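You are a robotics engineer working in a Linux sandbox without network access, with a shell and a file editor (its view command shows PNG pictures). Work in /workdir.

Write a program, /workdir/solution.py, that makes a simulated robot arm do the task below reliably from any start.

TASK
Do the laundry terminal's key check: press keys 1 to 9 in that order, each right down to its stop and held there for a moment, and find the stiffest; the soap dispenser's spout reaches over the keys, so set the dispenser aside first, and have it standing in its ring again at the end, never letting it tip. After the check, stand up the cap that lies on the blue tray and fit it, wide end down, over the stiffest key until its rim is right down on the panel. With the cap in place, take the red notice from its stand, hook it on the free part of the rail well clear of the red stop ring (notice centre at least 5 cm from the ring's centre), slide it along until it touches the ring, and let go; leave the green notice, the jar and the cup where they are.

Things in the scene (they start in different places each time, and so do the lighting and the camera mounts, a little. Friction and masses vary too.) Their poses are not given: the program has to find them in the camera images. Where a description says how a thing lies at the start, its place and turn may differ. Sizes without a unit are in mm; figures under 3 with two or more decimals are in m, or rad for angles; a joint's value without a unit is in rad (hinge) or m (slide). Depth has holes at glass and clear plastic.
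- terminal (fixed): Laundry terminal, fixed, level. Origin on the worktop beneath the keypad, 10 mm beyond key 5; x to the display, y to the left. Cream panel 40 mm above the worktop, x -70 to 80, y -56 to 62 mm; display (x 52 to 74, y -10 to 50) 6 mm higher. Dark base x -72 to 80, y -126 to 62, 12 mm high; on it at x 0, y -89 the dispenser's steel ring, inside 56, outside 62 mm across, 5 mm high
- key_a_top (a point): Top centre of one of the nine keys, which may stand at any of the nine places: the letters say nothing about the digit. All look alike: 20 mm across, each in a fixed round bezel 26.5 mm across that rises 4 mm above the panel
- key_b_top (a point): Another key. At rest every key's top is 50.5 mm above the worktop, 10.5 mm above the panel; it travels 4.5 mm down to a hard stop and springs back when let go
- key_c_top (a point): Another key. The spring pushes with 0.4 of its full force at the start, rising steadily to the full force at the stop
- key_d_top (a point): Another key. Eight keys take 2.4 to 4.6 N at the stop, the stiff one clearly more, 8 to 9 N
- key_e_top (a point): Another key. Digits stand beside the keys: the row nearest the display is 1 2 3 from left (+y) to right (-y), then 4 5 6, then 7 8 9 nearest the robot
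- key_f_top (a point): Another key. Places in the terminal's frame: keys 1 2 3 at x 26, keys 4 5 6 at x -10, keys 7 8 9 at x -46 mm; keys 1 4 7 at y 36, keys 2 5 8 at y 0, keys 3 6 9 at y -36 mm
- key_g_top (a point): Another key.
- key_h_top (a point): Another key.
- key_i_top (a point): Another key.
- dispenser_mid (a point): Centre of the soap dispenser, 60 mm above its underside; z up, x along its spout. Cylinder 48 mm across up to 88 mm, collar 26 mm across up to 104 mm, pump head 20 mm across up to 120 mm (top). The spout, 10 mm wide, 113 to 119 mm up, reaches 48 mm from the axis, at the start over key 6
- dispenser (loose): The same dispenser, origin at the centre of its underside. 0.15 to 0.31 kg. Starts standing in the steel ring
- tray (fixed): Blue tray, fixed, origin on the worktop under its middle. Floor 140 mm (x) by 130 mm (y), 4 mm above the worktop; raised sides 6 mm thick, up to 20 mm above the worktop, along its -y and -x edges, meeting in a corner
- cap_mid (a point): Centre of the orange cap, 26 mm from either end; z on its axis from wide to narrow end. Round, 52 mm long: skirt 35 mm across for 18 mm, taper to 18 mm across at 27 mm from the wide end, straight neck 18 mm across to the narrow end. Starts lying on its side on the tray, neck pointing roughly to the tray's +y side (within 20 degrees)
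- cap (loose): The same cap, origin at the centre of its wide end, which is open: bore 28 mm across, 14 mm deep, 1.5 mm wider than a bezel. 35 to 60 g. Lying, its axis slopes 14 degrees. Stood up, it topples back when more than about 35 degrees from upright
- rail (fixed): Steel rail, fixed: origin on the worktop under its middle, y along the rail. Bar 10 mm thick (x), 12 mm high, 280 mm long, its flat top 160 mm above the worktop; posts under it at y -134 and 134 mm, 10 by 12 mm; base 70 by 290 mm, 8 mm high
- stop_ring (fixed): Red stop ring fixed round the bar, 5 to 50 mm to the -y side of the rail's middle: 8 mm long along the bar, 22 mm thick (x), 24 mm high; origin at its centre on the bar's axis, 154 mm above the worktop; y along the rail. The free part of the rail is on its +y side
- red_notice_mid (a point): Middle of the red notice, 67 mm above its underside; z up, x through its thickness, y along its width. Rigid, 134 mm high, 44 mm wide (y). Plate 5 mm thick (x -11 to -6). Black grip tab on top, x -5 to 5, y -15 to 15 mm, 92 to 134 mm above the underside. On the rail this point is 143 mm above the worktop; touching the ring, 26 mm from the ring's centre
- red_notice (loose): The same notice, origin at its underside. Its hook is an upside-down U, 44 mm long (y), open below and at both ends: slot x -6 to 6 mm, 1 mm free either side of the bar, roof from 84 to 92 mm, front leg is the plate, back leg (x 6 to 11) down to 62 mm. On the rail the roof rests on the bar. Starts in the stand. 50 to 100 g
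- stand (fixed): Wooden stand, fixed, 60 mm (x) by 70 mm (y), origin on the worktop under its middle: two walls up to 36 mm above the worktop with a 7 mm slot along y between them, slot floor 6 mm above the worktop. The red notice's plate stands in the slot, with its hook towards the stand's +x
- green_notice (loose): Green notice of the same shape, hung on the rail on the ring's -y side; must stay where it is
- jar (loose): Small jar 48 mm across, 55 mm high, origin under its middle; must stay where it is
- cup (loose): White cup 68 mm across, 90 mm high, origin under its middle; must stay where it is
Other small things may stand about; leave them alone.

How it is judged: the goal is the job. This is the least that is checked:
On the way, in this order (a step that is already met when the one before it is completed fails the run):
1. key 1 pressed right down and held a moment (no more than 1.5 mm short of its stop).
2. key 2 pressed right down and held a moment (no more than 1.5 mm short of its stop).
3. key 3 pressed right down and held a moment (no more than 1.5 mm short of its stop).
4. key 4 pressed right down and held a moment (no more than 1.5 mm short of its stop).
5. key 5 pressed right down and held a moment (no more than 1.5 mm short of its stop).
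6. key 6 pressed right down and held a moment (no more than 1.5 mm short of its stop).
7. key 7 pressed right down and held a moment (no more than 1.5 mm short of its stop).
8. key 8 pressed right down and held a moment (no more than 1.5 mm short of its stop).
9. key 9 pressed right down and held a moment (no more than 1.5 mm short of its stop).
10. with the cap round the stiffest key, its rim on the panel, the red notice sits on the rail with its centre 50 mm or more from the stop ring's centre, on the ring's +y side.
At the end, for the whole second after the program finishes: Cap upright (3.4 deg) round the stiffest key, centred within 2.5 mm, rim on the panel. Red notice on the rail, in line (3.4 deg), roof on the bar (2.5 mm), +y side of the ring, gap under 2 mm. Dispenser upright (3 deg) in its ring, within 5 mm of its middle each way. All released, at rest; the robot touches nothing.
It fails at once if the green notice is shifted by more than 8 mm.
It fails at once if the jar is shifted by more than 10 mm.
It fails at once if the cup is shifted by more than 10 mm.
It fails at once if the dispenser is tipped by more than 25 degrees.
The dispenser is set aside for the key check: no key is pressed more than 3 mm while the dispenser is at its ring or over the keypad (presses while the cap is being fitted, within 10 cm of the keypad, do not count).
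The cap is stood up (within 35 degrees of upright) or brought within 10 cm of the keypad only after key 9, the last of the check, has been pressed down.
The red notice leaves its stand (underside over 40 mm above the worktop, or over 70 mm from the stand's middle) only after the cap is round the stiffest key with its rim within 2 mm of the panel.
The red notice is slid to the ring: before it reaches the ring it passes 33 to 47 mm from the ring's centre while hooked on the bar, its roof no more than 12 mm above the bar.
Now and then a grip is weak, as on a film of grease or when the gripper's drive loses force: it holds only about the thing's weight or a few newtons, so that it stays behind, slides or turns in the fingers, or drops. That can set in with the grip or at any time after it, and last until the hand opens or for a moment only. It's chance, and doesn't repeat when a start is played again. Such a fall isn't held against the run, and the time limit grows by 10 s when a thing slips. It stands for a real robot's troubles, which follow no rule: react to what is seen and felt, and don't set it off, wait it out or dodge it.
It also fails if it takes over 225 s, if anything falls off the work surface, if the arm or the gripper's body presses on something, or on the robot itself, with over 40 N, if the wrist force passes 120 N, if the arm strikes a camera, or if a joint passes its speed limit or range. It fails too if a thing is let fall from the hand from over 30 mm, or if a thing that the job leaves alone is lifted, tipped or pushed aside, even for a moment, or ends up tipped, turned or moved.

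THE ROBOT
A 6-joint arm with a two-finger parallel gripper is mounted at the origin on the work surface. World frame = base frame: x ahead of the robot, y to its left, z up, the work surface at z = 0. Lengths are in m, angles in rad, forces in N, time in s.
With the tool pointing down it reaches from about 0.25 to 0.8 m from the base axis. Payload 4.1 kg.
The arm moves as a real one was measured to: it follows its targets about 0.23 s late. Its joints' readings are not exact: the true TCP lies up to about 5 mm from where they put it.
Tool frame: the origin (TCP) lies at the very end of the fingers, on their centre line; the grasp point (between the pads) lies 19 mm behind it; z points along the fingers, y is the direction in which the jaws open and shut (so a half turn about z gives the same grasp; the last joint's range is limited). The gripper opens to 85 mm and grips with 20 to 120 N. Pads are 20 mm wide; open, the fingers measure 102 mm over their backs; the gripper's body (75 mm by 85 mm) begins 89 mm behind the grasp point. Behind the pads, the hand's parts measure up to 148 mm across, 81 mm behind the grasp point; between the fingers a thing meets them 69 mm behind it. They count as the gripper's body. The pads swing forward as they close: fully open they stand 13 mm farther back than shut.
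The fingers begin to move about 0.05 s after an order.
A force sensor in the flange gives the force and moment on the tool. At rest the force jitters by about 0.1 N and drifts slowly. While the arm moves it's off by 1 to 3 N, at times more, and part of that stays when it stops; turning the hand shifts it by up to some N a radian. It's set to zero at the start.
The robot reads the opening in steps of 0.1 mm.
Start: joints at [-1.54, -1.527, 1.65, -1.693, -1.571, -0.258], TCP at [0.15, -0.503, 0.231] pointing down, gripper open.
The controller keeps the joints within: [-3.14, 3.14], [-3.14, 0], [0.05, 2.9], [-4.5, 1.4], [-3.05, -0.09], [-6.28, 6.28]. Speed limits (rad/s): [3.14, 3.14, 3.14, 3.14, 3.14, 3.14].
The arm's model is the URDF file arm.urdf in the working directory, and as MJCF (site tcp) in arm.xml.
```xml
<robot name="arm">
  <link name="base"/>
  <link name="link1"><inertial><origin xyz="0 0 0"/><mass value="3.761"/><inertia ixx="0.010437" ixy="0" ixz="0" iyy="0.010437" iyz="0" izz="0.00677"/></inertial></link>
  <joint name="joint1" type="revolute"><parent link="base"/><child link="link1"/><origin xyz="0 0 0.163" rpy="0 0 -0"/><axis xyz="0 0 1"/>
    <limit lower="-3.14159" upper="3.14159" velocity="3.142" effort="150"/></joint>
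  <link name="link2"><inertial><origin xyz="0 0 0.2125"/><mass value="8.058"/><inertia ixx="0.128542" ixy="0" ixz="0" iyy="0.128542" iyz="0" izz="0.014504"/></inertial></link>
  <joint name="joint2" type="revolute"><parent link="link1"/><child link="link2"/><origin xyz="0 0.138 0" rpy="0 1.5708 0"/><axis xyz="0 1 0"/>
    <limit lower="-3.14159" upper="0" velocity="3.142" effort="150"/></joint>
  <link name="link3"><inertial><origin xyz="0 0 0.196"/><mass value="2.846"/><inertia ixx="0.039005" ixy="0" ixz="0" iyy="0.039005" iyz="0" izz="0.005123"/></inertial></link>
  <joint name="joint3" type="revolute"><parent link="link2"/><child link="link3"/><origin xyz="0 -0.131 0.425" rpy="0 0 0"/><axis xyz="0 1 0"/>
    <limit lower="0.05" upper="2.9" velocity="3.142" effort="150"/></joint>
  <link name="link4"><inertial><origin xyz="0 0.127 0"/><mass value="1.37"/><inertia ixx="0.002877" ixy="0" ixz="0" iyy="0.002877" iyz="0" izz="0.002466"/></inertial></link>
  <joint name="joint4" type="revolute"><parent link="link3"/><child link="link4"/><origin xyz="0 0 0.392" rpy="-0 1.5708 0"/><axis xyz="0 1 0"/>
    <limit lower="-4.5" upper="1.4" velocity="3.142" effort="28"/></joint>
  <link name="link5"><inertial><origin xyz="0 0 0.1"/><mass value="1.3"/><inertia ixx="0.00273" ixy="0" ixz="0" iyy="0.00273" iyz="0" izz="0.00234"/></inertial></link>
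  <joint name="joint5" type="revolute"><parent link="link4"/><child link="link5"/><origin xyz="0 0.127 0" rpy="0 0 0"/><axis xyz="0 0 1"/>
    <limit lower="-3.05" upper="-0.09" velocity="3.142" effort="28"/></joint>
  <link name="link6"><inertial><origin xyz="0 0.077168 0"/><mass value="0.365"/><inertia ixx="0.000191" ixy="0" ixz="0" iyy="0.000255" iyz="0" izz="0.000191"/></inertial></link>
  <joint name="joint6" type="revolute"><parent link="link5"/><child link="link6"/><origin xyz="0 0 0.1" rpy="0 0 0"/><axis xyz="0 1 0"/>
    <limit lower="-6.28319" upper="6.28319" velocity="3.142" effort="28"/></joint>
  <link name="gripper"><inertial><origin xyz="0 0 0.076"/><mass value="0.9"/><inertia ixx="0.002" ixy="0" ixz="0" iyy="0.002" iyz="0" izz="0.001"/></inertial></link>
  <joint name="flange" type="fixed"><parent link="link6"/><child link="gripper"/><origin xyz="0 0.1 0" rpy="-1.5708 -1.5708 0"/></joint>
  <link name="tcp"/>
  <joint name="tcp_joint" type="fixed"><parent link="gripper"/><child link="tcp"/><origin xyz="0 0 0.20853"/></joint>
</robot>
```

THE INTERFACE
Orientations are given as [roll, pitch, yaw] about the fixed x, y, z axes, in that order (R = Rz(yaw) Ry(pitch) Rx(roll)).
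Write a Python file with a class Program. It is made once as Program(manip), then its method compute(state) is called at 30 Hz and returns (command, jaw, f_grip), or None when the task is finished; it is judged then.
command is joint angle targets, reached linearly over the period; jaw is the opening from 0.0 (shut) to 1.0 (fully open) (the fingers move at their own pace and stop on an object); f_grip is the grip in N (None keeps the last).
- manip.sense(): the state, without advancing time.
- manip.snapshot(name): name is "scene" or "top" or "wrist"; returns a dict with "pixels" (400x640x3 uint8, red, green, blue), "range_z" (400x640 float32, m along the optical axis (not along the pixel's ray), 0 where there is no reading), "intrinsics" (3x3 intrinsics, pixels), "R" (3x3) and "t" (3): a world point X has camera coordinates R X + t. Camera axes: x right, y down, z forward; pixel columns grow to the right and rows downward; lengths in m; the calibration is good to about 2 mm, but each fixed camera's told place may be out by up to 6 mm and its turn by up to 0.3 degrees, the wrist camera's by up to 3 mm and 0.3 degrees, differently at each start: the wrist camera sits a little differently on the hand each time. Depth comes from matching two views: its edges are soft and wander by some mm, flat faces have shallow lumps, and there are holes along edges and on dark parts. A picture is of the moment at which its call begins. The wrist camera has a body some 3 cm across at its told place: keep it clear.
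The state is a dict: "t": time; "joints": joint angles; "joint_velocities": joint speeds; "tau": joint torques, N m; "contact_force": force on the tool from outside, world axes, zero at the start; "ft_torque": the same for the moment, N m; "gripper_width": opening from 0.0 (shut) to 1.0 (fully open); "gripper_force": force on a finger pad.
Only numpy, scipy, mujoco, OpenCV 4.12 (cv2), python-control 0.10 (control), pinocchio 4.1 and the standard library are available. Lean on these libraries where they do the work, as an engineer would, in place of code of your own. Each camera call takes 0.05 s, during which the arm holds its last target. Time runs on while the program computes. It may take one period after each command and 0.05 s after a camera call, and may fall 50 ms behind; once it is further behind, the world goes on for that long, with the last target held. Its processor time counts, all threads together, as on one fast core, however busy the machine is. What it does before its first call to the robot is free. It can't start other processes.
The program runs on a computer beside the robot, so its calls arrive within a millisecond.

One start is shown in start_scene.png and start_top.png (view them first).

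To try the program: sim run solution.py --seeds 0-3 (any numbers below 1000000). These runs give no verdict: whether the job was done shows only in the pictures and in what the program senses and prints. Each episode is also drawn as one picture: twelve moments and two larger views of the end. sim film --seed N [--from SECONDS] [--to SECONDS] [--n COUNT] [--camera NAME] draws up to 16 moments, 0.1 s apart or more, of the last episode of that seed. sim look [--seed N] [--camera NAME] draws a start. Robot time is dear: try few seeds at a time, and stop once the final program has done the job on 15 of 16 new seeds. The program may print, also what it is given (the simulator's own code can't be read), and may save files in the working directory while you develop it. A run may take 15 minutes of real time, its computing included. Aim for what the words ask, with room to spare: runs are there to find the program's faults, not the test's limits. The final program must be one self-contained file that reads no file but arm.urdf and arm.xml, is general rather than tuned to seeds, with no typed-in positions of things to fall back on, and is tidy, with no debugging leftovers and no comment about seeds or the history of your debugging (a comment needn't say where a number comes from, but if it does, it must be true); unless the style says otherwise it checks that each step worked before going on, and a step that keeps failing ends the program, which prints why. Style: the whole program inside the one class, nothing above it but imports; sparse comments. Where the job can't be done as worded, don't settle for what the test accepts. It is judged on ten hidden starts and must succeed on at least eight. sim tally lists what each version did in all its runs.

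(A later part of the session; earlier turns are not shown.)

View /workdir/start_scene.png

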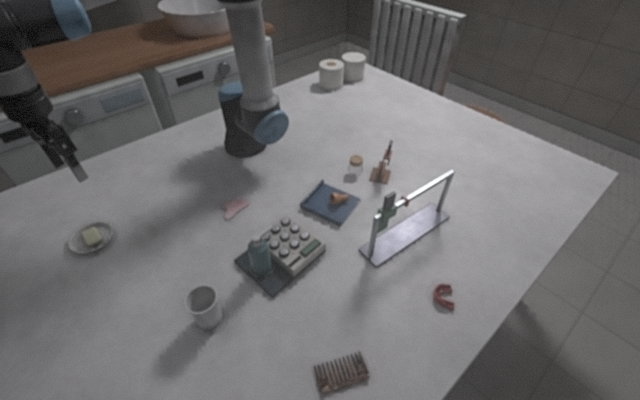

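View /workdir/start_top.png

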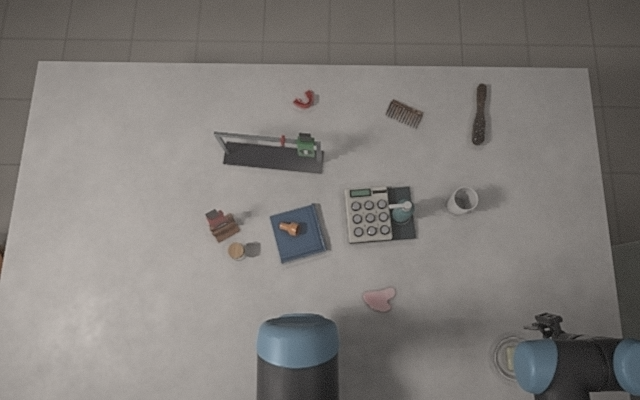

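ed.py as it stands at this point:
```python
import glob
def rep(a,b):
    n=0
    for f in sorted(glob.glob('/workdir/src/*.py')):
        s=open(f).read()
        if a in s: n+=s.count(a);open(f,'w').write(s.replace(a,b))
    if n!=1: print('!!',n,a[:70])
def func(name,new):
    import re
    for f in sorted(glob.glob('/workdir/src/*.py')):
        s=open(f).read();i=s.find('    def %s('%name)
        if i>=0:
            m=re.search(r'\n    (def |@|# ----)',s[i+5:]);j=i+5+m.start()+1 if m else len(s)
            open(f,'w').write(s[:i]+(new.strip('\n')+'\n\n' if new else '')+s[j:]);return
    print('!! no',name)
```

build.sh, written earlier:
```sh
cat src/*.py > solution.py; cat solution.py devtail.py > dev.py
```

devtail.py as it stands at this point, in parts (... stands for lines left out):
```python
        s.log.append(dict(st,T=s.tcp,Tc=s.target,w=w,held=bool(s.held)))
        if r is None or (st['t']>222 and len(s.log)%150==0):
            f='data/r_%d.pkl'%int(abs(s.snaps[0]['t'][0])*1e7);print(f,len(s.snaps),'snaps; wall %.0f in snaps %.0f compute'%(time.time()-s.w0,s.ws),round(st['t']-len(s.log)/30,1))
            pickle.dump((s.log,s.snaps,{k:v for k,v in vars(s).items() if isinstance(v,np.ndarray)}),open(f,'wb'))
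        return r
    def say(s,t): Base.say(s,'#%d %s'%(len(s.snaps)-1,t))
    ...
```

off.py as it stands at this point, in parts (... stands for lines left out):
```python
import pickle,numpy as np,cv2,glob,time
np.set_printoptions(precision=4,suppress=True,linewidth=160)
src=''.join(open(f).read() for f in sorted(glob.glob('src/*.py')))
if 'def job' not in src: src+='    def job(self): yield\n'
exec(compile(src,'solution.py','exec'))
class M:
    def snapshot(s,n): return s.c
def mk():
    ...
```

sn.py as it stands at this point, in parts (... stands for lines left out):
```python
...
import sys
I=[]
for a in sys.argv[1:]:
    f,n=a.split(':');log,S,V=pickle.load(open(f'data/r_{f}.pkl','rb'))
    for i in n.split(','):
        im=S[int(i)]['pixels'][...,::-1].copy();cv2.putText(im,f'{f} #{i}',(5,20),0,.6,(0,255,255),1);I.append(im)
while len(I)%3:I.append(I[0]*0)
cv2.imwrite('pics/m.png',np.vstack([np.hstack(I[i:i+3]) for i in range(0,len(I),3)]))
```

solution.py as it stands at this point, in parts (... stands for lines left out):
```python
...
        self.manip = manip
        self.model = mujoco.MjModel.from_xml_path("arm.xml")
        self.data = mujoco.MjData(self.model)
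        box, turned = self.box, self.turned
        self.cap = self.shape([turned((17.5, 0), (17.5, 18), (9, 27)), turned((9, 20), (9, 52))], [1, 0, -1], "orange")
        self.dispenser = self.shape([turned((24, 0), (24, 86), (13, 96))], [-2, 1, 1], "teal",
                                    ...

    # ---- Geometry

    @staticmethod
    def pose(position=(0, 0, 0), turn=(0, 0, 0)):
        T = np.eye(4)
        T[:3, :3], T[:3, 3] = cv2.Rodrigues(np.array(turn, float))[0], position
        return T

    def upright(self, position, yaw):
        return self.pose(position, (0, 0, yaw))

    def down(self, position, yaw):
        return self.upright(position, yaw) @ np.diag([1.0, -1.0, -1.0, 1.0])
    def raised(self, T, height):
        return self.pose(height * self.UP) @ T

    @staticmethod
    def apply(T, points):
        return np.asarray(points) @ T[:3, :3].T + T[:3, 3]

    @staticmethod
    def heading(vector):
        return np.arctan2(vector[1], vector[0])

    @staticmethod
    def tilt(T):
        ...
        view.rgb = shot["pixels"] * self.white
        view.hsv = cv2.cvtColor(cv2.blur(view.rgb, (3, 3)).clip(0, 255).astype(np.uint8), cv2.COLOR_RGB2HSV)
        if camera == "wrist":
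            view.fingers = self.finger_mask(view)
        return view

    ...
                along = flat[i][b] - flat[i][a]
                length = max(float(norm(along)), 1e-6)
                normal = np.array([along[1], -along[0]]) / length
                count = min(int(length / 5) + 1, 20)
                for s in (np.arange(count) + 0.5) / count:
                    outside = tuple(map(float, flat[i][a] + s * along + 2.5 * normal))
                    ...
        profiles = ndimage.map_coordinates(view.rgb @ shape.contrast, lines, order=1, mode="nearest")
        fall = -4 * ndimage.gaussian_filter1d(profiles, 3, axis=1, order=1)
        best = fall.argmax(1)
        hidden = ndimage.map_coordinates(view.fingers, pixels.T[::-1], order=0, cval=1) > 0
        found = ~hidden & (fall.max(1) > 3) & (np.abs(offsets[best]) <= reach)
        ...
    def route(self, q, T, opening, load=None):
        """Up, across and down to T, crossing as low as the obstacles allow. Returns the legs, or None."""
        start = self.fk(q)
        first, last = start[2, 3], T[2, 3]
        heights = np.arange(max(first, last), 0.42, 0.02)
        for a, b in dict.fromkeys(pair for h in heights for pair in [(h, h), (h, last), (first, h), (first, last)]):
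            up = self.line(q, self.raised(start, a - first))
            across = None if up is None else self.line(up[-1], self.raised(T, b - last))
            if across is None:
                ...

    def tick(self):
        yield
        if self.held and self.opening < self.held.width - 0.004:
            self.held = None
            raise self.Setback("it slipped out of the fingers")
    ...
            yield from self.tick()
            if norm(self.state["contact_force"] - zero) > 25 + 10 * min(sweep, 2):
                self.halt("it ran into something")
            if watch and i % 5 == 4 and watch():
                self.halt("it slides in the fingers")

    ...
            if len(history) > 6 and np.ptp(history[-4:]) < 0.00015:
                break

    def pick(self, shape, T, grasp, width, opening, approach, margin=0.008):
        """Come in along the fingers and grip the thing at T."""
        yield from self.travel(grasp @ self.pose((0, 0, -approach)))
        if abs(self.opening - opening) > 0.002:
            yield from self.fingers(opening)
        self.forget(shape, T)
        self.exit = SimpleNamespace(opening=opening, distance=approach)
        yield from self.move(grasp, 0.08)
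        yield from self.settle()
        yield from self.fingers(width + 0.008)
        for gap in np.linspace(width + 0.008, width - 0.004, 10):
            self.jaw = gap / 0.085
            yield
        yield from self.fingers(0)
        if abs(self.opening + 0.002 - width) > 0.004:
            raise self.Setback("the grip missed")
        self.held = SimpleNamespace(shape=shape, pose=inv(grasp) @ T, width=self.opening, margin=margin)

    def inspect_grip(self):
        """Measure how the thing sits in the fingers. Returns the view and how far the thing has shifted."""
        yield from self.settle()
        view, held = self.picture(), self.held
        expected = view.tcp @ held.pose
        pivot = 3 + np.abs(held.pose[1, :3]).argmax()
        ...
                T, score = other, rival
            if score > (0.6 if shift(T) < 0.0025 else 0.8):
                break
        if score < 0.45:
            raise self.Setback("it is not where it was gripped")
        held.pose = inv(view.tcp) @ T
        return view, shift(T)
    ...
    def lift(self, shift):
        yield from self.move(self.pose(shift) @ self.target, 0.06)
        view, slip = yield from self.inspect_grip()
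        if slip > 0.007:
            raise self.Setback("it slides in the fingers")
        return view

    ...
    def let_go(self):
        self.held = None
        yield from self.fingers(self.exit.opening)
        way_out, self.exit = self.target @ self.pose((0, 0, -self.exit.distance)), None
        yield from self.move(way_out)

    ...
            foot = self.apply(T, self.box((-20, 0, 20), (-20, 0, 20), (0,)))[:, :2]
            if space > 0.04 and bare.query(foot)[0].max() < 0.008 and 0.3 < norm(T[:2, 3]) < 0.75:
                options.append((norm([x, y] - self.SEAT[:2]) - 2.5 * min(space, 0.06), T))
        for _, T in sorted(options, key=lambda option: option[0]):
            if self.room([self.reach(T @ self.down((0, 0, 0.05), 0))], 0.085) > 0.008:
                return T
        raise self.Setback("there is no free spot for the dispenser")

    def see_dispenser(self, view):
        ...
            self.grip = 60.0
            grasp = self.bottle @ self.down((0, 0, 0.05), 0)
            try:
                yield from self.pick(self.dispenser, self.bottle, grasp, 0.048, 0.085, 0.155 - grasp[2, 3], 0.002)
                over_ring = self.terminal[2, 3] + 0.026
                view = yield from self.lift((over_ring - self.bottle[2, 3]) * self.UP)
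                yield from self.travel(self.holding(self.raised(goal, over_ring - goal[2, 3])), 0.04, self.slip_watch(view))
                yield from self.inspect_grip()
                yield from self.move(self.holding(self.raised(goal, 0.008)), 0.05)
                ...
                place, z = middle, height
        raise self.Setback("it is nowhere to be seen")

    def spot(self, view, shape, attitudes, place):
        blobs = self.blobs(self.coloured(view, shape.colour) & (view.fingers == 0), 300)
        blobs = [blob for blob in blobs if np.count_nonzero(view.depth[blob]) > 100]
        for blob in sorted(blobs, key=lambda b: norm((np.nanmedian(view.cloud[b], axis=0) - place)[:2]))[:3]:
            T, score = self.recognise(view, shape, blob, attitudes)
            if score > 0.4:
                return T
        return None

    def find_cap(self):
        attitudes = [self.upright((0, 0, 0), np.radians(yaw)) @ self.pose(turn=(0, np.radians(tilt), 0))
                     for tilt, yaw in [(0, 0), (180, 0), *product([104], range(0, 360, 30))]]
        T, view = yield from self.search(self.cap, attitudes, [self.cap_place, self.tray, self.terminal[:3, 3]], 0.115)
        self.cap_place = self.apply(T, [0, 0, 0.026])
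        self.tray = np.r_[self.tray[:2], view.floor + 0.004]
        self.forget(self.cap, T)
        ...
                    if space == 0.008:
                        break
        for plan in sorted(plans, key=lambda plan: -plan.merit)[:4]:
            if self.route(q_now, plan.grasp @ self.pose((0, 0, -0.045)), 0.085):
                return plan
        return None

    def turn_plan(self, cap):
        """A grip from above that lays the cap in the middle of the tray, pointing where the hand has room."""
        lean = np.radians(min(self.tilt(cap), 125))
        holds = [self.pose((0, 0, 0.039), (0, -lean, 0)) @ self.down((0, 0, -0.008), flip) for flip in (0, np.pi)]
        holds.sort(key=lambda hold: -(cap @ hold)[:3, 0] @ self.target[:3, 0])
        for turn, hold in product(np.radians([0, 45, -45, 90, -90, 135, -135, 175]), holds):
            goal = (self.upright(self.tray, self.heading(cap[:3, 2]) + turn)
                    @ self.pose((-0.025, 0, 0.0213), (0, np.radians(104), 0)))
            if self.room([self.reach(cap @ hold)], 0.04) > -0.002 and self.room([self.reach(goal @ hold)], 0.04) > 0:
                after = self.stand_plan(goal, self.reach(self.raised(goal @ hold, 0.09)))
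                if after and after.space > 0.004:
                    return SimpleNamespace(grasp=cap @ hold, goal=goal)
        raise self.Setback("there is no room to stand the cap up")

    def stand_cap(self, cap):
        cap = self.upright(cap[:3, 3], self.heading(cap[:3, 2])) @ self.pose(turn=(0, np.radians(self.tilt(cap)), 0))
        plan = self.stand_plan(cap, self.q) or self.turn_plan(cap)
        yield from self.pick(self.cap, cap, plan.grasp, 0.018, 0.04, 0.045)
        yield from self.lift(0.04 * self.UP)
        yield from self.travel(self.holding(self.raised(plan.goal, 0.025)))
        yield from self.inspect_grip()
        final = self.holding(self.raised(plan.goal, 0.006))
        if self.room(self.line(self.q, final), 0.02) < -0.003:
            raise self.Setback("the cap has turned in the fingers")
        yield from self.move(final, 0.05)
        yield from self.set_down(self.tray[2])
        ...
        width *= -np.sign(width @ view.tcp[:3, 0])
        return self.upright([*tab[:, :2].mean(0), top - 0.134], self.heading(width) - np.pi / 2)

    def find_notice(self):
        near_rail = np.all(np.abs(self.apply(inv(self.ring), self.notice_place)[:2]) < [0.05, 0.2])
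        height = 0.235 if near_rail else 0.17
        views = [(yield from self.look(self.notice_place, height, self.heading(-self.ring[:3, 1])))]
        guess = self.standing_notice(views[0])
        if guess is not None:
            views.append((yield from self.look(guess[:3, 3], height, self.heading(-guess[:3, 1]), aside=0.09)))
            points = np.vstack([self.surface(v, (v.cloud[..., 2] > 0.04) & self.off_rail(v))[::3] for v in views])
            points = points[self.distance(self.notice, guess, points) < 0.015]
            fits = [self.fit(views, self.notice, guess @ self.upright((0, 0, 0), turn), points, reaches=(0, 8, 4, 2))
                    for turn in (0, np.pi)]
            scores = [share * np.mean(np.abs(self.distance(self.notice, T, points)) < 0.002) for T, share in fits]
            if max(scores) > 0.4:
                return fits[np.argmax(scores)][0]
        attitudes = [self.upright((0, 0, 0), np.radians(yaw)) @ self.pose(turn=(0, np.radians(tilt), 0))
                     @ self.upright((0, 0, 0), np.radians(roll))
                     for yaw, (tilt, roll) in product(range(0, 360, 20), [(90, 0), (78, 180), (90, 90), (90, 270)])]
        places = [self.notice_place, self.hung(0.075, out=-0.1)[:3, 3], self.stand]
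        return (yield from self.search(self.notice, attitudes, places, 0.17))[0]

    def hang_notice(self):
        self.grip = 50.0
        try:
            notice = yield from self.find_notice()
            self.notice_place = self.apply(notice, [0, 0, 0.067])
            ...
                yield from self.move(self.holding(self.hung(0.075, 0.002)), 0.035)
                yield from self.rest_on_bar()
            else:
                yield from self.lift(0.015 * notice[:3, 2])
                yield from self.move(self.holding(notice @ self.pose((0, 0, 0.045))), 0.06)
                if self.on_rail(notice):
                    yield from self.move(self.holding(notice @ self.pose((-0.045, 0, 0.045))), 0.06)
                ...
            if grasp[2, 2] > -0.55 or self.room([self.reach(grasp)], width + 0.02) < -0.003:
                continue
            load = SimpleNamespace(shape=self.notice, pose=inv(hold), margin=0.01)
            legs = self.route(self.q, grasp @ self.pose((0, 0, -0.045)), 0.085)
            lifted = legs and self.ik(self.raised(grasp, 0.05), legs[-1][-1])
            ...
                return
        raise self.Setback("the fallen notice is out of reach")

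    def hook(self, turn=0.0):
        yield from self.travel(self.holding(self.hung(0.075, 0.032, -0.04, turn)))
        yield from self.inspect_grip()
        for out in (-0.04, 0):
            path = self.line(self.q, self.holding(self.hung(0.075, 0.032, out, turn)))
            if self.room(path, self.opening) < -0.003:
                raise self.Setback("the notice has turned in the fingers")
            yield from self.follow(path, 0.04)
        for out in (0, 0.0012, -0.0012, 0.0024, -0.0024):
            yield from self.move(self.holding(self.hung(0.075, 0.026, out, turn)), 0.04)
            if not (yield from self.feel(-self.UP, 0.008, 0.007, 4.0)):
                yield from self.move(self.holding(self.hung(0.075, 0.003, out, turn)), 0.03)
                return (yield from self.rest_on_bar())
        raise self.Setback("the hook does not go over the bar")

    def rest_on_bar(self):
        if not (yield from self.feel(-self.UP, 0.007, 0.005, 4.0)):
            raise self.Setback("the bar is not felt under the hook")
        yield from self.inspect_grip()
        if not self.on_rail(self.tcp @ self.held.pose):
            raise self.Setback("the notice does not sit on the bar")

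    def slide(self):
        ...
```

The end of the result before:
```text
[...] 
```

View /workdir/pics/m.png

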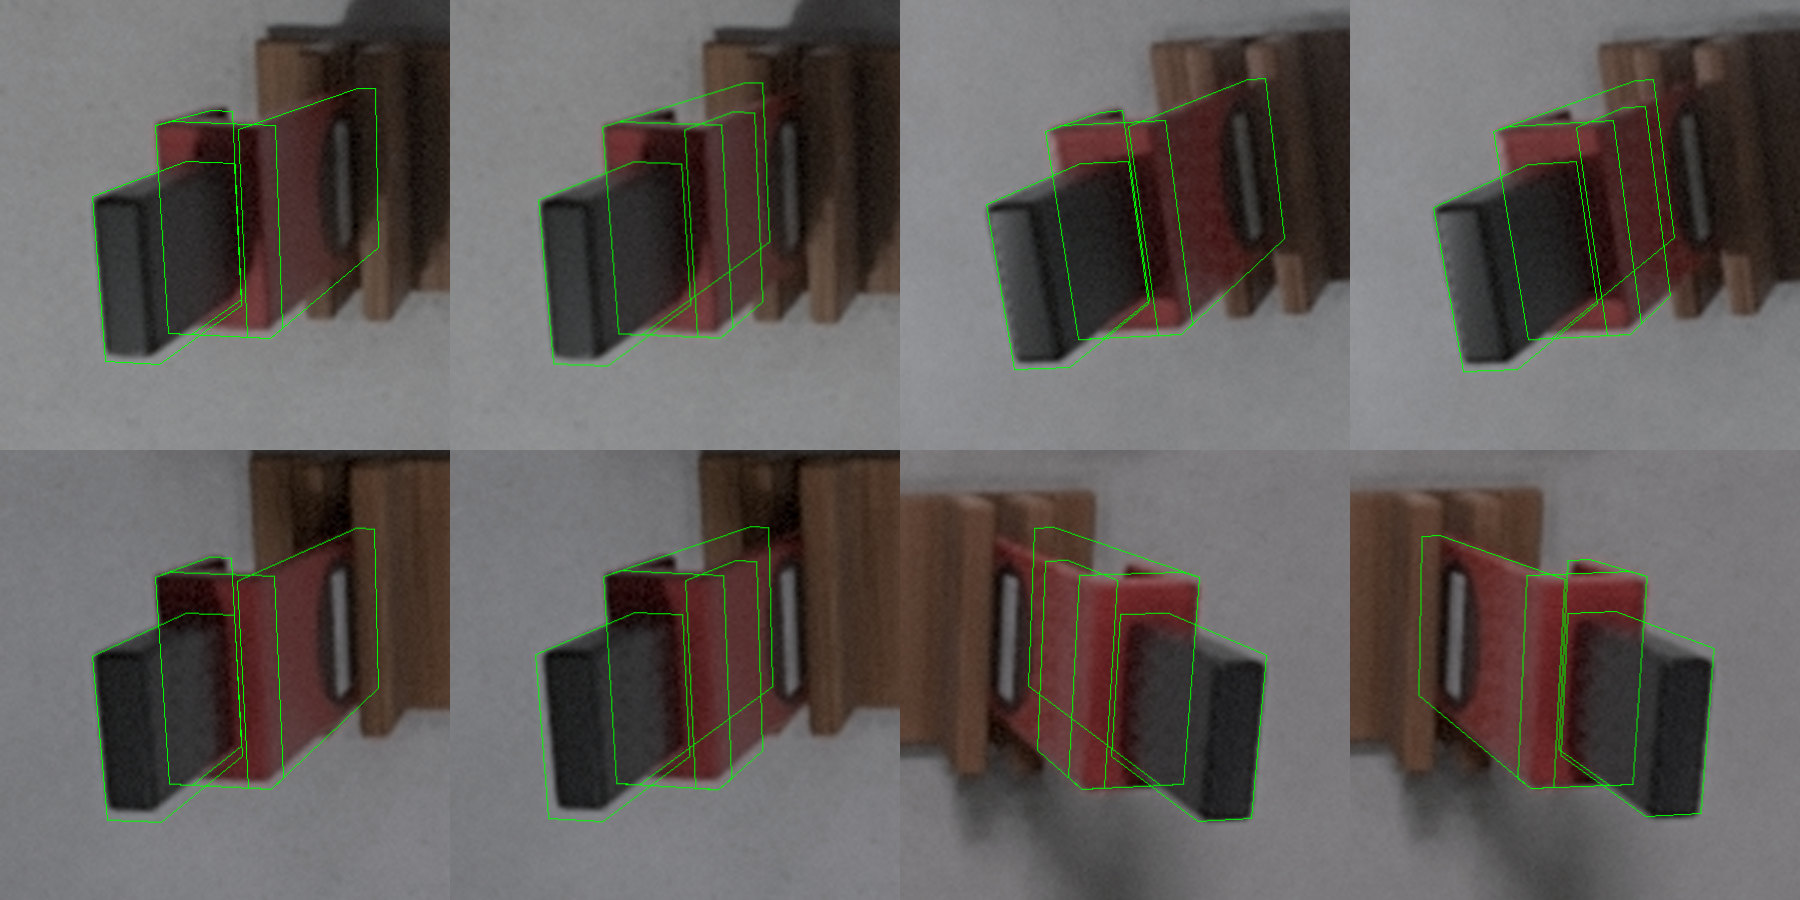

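```bash
cd /workdir; python - <<'E'
from ed import *
rep('''    @staticmethod
    def box(*spans_mm):
        return np.array(list(product(*spans_mm))) / 1000
''','''    @staticmethod
    def box(*spans_mm):
        return np.array(list(product(*spans_mm))) / 1000

    def bevelled(self, *spans_mm):
        corners = self.box(*spans_mm)
        inward = 0.001 * np.sign(corners.mean(0) - corners)
        return np.vstack([corners + inward * (1 - axis) for axis in np.eye(3)])
''')
rep("box, turned = self.box, self.turned","box, turned = self.bevelled, self.turned")
rep("count = min(int(length / 5) + 1, 20)","count = min(int(length / 5 + 0.75), 20)")
rep('''        first, last = start[2, 3], T[2, 3]
''','''        first, last = start[2, 3], T[2, 3]
        if self.room([self.reach(T)], opening) <= 0:
            return None
''')
func('travel','''
    def travel(self, T):
        legs = self.route(self.q, T, max(self.opening, 0.085 * self.jaw), self.held)
        if legs is None:
            raise self.Setback("there is no clear way")
        for leg in legs:
            yield from self.follow(leg)
''')
rep("if watch and i % 5 == 4 and watch():","if watch and i % (2 if self.grip_is_weak() else 7) == 1 and watch():")
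func('pick','''
    def pick(self, shape, T, grasp, width, opening, approach, margin=0.008):
        """Come straight down over the last `approach` metres and grip the thing at T."""
        if abs(self.opening - opening) > 0.002:
            yield from self.fingers(opening)
        yield from self.travel(self.raised(grasp, approach))
        self.forget(shape, T)
        self.exit = SimpleNamespace(opening=opening, height=approach)
        yield from self.move(grasp, 0.08)
        yield from self.settle()
        yield from self.fingers(width + 0.008)
        for gap in np.linspace(width + 0.008, width - 0.004, 10):
            self.jaw = gap / 0.085
            yield
        yield from self.fingers(0)
        if abs(self.opening + 0.002 - width) > 0.004:
            raise self.Setback("the grip missed")
        self.held = SimpleNamespace(shape=shape, pose=inv(grasp) @ T, width=self.opening, margin=margin, home=None)

    def grip_is_weak(self):
        return self.state["gripper_force"] < 0.55 * self.grip
''')
rep("self.opening < self.held.width - 0.004","self.opening < self.held.width - 0.007")
rep("width=self.opening, margin","width=width, margin")
rep('''        if slip > 0.007:
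            raise self.Setback("it slides in the fingers")''','''        if slip > 0.008 or self.grip_is_weak():
            raise self.Setback("the grip does not hold")''')
rep("self.target @ self.pose((0, 0, -self.exit.distance)), None","self.raised(self.target, self.exit.height), None")
func('recover','''
    def put_down(self):
        """Put the held thing back if it has a home, else on whatever is beneath it."""
        home = self.held.home
        if home is not None and norm((self.target - self.holding(home))[:2, 3]) > 0.015:
            yield from self.travel(self.holding(home @ self.pose((0, 0, 0.045))))
            yield from self.feel(-home[:3, 2], 0.05, 0.012, 6.0)
            return
        corners = self.apply(self.target @ self.held.pose, self.held.shape.corners)
        bottom = corners[:, 2].min()
        beneath = norm((self.obstacles - corners.mean(0))[:, :2], axis=1) < 0.035
        drop = max(bottom - self.obstacles[beneath, 2].max(initial=0.005) - 0.005, 0)
        yield from self.move(self.raised(self.target, -drop), 0.08)
        yield from self.feel(-self.UP, max(min(bottom - drop + 0.004, self.target[2, 3] - 0.01), 0.001), 0.012, 6.0)

    def recover(self):
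        if self.held:
            try:
                yield from self.put_down()
            except self.Setback as trouble:
                if self.held:
                    raise
                self.say(f"putting it down: {trouble}")
        if self.exit:
            yield from self.let_go()
''')
rep('''yield from self.travel(self.holding(self.raised(goal, over_ring - goal[2, 3])), 0.04, self.slip_watch(view))''',
'''path = self.line(self.q, self.holding(self.raised(goal, over_ring - goal[2, 3])))
                yield from self.follow(path, 0.05, self.slip_watch(view))''')
rep(", 0.155 - grasp[2, 3], 0.002)",", 0.155 - grasp[2, 3])")
rep('''        for _, T in sorted(options, key=lambda option: option[0]):
            if self.room([self.reach(T @ self.down((0, 0, 0.05), 0))], 0.085) > 0.008:
                return T
''','''        tall = self.obstacles[(self.obstacles[:, 2] > 0.02) & (self.apply(inv(self.terminal), self.obstacles)[:, 1] < -0.07)
                              & (norm((self.obstacles - self.bottle[:3, 3])[:, :2], axis=1) > 0.06)]
        tall = KDTree(tall[:, :2])
        for _, T in sorted(options, key=lambda option: option[0]):
            lane = tall.query(np.linspace(self.bottle[:2, 3], T[:2, 3], 15), k=5)[0][:, -1].min()
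            if lane > 0.06 and self.room([self.reach(T @ self.down((0, 0, 0.05), 0))], 0.085) > 0.008:
                return T
''')
rep("plan.grasp @ self.pose((0, 0, -0.045)), 0.085)","self.raised(plan.grasp, 0.045), 0.04)")
rep("grasp @ self.pose((0, 0, -0.045)), 0.085)","self.raised(grasp, 0.045), width + 0.02)")
func('turn_plan','''
    def turn_plan(self, cap):
        """A grip from above that lays the cap on the tray, pointing where the hand has room to lean."""
        lean = np.radians(min(self.tilt(cap), 125))
        holds = [self.pose((0, 0, 0.039), (0, -lean, 0)) @ self.down((0, 0, -0.008), flip) for flip in (0, np.pi)]
        holds = [hold for hold in holds if self.room([self.reach(cap @ hold)], 0.04) > -0.003]
        holds.sort(key=lambda hold: -(cap @ hold)[:3, 0] @ self.target[:3, 0])
        plans = []
        for shift in ((0, 0, 0), (0.02, 0, 0), (-0.015, 0, 0), (0, 0.02, 0), (0, -0.015, 0)):
            for turn in np.radians(sorted(range(-165, 180, 30), key=abs)):
                goal = (self.upright(self.tray + shift, self.heading(cap[:3, 2]) + turn)
                        @ self.pose((-0.025, 0, 0.0213), (0, np.radians(104), 0)))
                for hold in [hold for hold in holds if self.room([self.reach(goal @ hold)], 0.04) > 0][:1]:
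                    after = self.stand_plan(goal, self.reach(self.raised(goal @ hold, 0.09)))
                    if after:
                        plans.append(SimpleNamespace(space=after.space, grasp=cap @ hold, goal=goal))
                        if after.space > 0.007:
                            return plans[-1]
            if any(plan.space > 0.003 for plan in plans):
                break
        if not plans:
            raise self.Setback("there is no room to stand the cap up")
        return max(plans, key=lambda plan: plan.space)
''')
func('spot','''
    def spot(self, view, shape, attitudes, place):
        overhead = cv2.dilate((view.cloud[..., 2] > 0.12).astype(np.uint8), np.ones((11, 11), np.uint8))
        view.hidden = view.hidden | overhead
        mask = self.coloured(view, shape.colour) & (view.hidden == 0)
        across_bar = cv2.dilate(mask.astype(np.uint8), np.ones((45, 45), np.uint8)) & overhead > 0
        blobs = [blob & mask for blob in self.blobs(mask | across_bar, 300)]
        blobs = [blob for blob in blobs if np.count_nonzero(view.depth[blob]) > 250]
        for blob in sorted(blobs, key=lambda b: norm((np.nanmedian(view.cloud[b], axis=0) - place)[:2]))[:3]:
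            T, score = self.recognise(view, shape, blob, attitudes)
            if score > 0.4:
                return T
        return None
''')
rep("view.fingers","view.hidden")
func('find_notice','''
    def find_notice(self):
        near_rail = np.all(np.abs(self.apply(inv(self.ring), self.notice_place)[:2]) < [0.05, 0.2])
        height = 0.235 if near_rail else 0.17
        views = [(yield from self.look(self.notice_place, height, self.heading(-self.ring[:3, 1])))]
        guess = self.standing_notice(views[0])
        for aside in (0.09, -0.09) if guess is not None else ():
            views.append((yield from self.look(guess[:3, 3], height, self.heading(-guess[:3, 1]), aside)))
            points = np.vstack([self.surface(v, (v.cloud[..., 2] > 0.04) & self.off_rail(v))[::3] for v in views])
            points = points[self.distance(self.notice, guess, points) < 0.022]
            fits = [self.fit(views, self.notice, guess @ self.upright((0, 0, 0), turn), points, reaches=(0, 8, 4, 2))[0]
                    for turn in (0, np.pi)]
            # Only the plate reaches below the hook, which tells front from back.
            plate = points[self.apply(inv(fits[0]), points)[:, 2] < 0.058]
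            votes = [np.sum(np.abs(self.distance(self.notice, T, plate)) < 0.003) for T in fits]
            if max(votes) > max(25, 0.7 * len(plate), 2 * min(votes)):
                return fits[np.argmax(votes)]
        attitudes = [self.upright((0, 0, 0), np.radians(yaw)) @ self.pose(turn=(0, np.radians(tilt), 0))
                     @ self.upright((0, 0, 0), np.radians(roll))
                     for yaw, (tilt, roll) in product(range(0, 360, 20), [(90, 0), (78, 180), (90, 90), (90, 270)])]
        places = [self.notice_place, self.hung(0.075, out=-0.1)[:3, 3], self.stand]
        return (yield from self.search(self.notice, attitudes, places, 0.17))[0]
''')
rep('''            else:
                yield from self.lift(0.015 * notice[:3, 2])''','''            else:
                self.held.home = notice
                yield from self.lift(0.015 * notice[:3, 2])''')
func('hook','''
    def hook(self, turn=0.0):
        """Bring the plate up to the bar with the back leg passing above it, then lower the hook."""
        yield from self.travel(self.holding(self.hung(0.075, 0.032, -0.04, turn)))
        yield from self.inspect_grip()
        for out in (-0.04, -0.019):
            path = self.line(self.q, self.holding(self.hung(0.075, 0.032, out, turn)))
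            if self.room(path, self.opening) < -0.003:
                raise self.Setback("the notice has turned in the fingers")
            yield from self.follow(path, 0.06)
        if (yield from self.feel(self.hung(0, turn=turn)[:3, 0], 0.016, 0.02, 5.0, np.array(self.state["contact_force"]))):
            yield from self.move(self.holding(self.hung(0.075, 0.032, -0.04, turn)))
            raise self.Setback("the notice catches on the bar")
        for out in (0, 0.0012, -0.0012, 0.0024, -0.0024):
            yield from self.move(self.holding(self.hung(0.075, 0.026, out, turn)), 0.04)
            if not (yield from self.feel(-self.UP, 0.008, 0.007, 4.0)):
                self.held.home = None
                yield from self.move(self.holding(self.hung(0.075, 0.003, out, turn)), 0.03)
                return (yield from self.rest_on_bar())
        raise self.Setback("the hook does not go over the bar")
''')
rep('''if score < 0.45:
            raise self.Setback("it is not''','''if score < 0.35:
            raise self.Setback("it is not''')
s=open('devtail.py').read()
a=s.index("            pickle.dump(");b=s.index("        return r")
s=s[:a]+'''            pickle.dump((s.log,len(s.snaps),{k:v for k,v in vars(s).items() if isinstance(v,np.ndarray)}),open(f,'wb'))
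            for i in range(0,len(s.snaps),20): pickle.dump(s.snaps[i:i+20],open(f+str(i),'wb'))
'''+s[b:]
open('devtail.py','w').write(s)
open('ld.py','w').write('''import pickle
def ld(f):
    f=f'data/r_{f}.pkl';log,S,V=pickle.load(open(f,'rb'))
    if isinstance(S,int): S=sum((pickle.load(open(f+str(i),'rb')) for i in range(0,S,20)),[])
    return log,S,V
''')
open('off.py','a').write('''from ld import ld
def L(f):
    log,S,V=ld(f);p=mk();see(p,S[0]);vars(p).update(V);return p,S
''')
s=open('sn.py').read().replace("pickle.load(open(f'data/r_{f}.pkl','rb'))","ld(f)");open('sn.py','w').write(s)
E
sh build.sh; cat > t8.py <<'E'
from off import *
p,S=L('925574');ims=[]
for i in (24,25):
    v=see(p,S[i]);T=p.stop_pose(v,p.ring);print(ps(T),S[i]['st']['joint_velocities']);ims.append(draw(p,v,[(p.stop,T)],450,6))
p,S=L('54120');p.ring=p.upright([.6665,.0729,.152],np.radians(-1.3))
att=[p.upright((0, 0, 0), np.radians(yaw)) @ p.pose(turn=(0, np.radians(tilt), 0))@ p.upright((0, 0, 0), np.radians(roll)) for yaw, (tilt, roll) in product(range(0, 360, 20), [(90, 0), (78, 180), (90, 90), (90, 270)])]
for i in (30,31):
    v=see(p,S[i]);t=time.time();T=p.spot(v,p.notice,att,v.tcp[:3,3]);print(ps(T),p.tilt(T),time.time()-t);ims.append(draw(p,v,[(p.notice,T)],450,2))
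cv2.imwrite('pics/m.png',np.hstack(ims))
att=[np.eye(4)]+[p.upright((0,0,0),a)@p.pose(turn=(0,np.radians(104),0)) for a in np.arange(12)*np.pi/6]
for f,i,tray in (('646203',10,0),('646203',13,0),('925574',10,0),('636429',10,0),('54120',10,(.4842,.0613,.003)),('473417',11,(.481,.082,.003))):
    p,S=L(f);v=see(p,S[i]);p.q=p.state['joints'];p.remember(v)
    if tray: p.tray=np.array(tray)
    cap=p.spot(v,p.cap,att,p.tray);p.forget(p.cap,cap);cap = p.upright(cap[:3, 3], p.heading(cap[:3, 2])) @ p.pose(turn=(0, np.radians(p.tilt(cap)), 0))
    t=time.time();a=p.stand_plan(cap,p.q);b=p.turn_plan(cap);print(f,a and a.space,b.space,np.degrees([p.heading(cap[:3,2]),p.heading(b.goal[:3,2])]),time.time()-t)
    if i==10 or tray:
        p,S=L(f);V=[see(p,c) for c in S[2:6]]
        if 'obs' in S[5]:
            p.remember(V[-1]);p.terminal=p.upright([*V[2].tcp[:2,3],0],p.heading(V[2].tcp[:3,0])-.1)@p.pose((.025,0,0));p.calibrate(V);p.bottle=p.terminal@p.upright(p.SEAT,np.pi/2);print('   park',ps(inv(p.terminal)@p.free_spot(V)))
E
export OMP_NUM_THREADS=1; python t8.py; python t7.py 2>&1 | head -25
```

View /workdir/pics/m.png

```text
!! 9 view.fingers
[668.6  63.2 151.9] rot [0.   0.   7.98] [-0.0006  0.0011 -0.0003  0.0003 -0.0008  0.0049]
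[668.3  63.3 152.1] rot [0.   0.   8.15] [-0.0003 -0.001   0.0038 -0.0038 -0.0004  0.0001]
[574.4 171.5  -2.5] rot [ 1.16 75.7  -2.21] 75.70743198706596 0.6469357013702393
[574.1 170.8  -1.7] rot [ 1.82 76.6   0.59] 76.61970136170123 0.6246979236602783
646203 None 0.006156299486580023 [13.2896 58.2896] 1.7139544486999512
   park [-120. -160.    0.] rot [-0.  0. 90.]
646203 0.001520698333818283 0.006240066788878833 [54.3221 69.3221] 2.172985076904297
925574 None 0.008 [-141.8873   83.1127] 5.65522575378418
   park [-140.  -85.    0.] rot [ 0. -0. 90.]
636429 0.00743469591672147 0.00743468612742704 [-13.5003  31.4997] 2.5744540691375732
54120 None 0.008 [23.3837 68.3837] 0.35729551315307617
   park [  40. -205.   -0.] rot [-0. -0. 90.]
473417 0.008 0.008 [-169.159   55.841] 4.105162858963013
   park [  40. -205.    0.] rot [-0. -0. 90.]
473417 [505.1 394.6   4.3] rot [ 0.    0.   28.51]
   [498.7 393.8   3.3] rot [-0.24  3.47 26.38] tilt 3.4 share 0.72 in 0.99 low 170 1.00 [np.float64(0.49), np.float64(0.54)]
   [499.3 390.6   3. ] rot [  -4.89   -2.48 -153.  ] tilt 4.0 share 0.64 in 0.90 low 167 0.12 [np.float64(0.48), np.float64(0.56)]
   hand 0.48 0.4448192771084337
   hand 0.58 0.5371113340020061
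473417 [504.7 395.2   4.1] rot [ 0.    0.   25.23]
   [498.7 394.4   3.6] rot [-0.24  3.31 25.99] tilt 3.3 share 0.67 in 0.99 low 170 1.00 [np.float64(0.48), np.float64(0.52)]
   [498.5 392.6   3.4] rot [  -4.93   -1.46 -152.94] tilt 3.7 share 0.66 in 0.91 low 167 0.14 [np.float64(0.48), np.float64(0.57)]
   hand 0.52 0.42045987799155327
   hand 0.61 0.5421810699588477
54120 [542.8 374.7   4.8] rot [ 0.    0.   -8.86]
   [536.3 378.1   3.7] rot [ 0.48  3.07 -5.69] tilt 3.1 share 0.75 in 0.99 low 110 1.00 [np.float64(0.47), np.float64(0.59)]
   [536.3 377.1   3.5] rot [  4.7    0.04 174.81] tilt 3.1 share 0.76 in 0.93 low 108 0.13 [np.float64(0.43), np.float64(0.56)]
   hand 0.52 0.47577260587562
   hand 0.55 0.5932203389830508
925574 [607.8 388.    4.2] rot [  0.     0.   -20.41]
   [598.5 392.3   3.4] rot [  0.17   4.11 -21.84] tilt 4.1 share 0.77 in 0.99 low 149 1.00 [np.float64(0.58), np.float64(0.59)]
   [596.4 390.5   3.2] rot [  7.17   1.25 157.96] tilt 5.2 share 0.72 in 0.89 low 148 0.12 [np.float64(0.56), np.float64(0.6)]
   hand 0.64 0.6997566909975669
   hand 0.59 0.5107573149741824
636429 [401.5 254.9   3.4] rot [  0.     0.   167.41]
   [394.5 253.5   2.7] rot [  5.06  -0.35 168.78] tilt 3.4 share 0.68 in 0.89 low 203 0.18 [np.float64(0.59), np.float64(0.62)]
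   [394.9 252.6   2.9] rot [ -0.26   3.2  -10.89] tilt 3.2 share 0.71 in 0.99 low 203 1.00 [np.float64(0.62), np.float64(0.65)]
   hand 0.72 0.7223133716160788
   hand 0.63 0.5890308039068369
```

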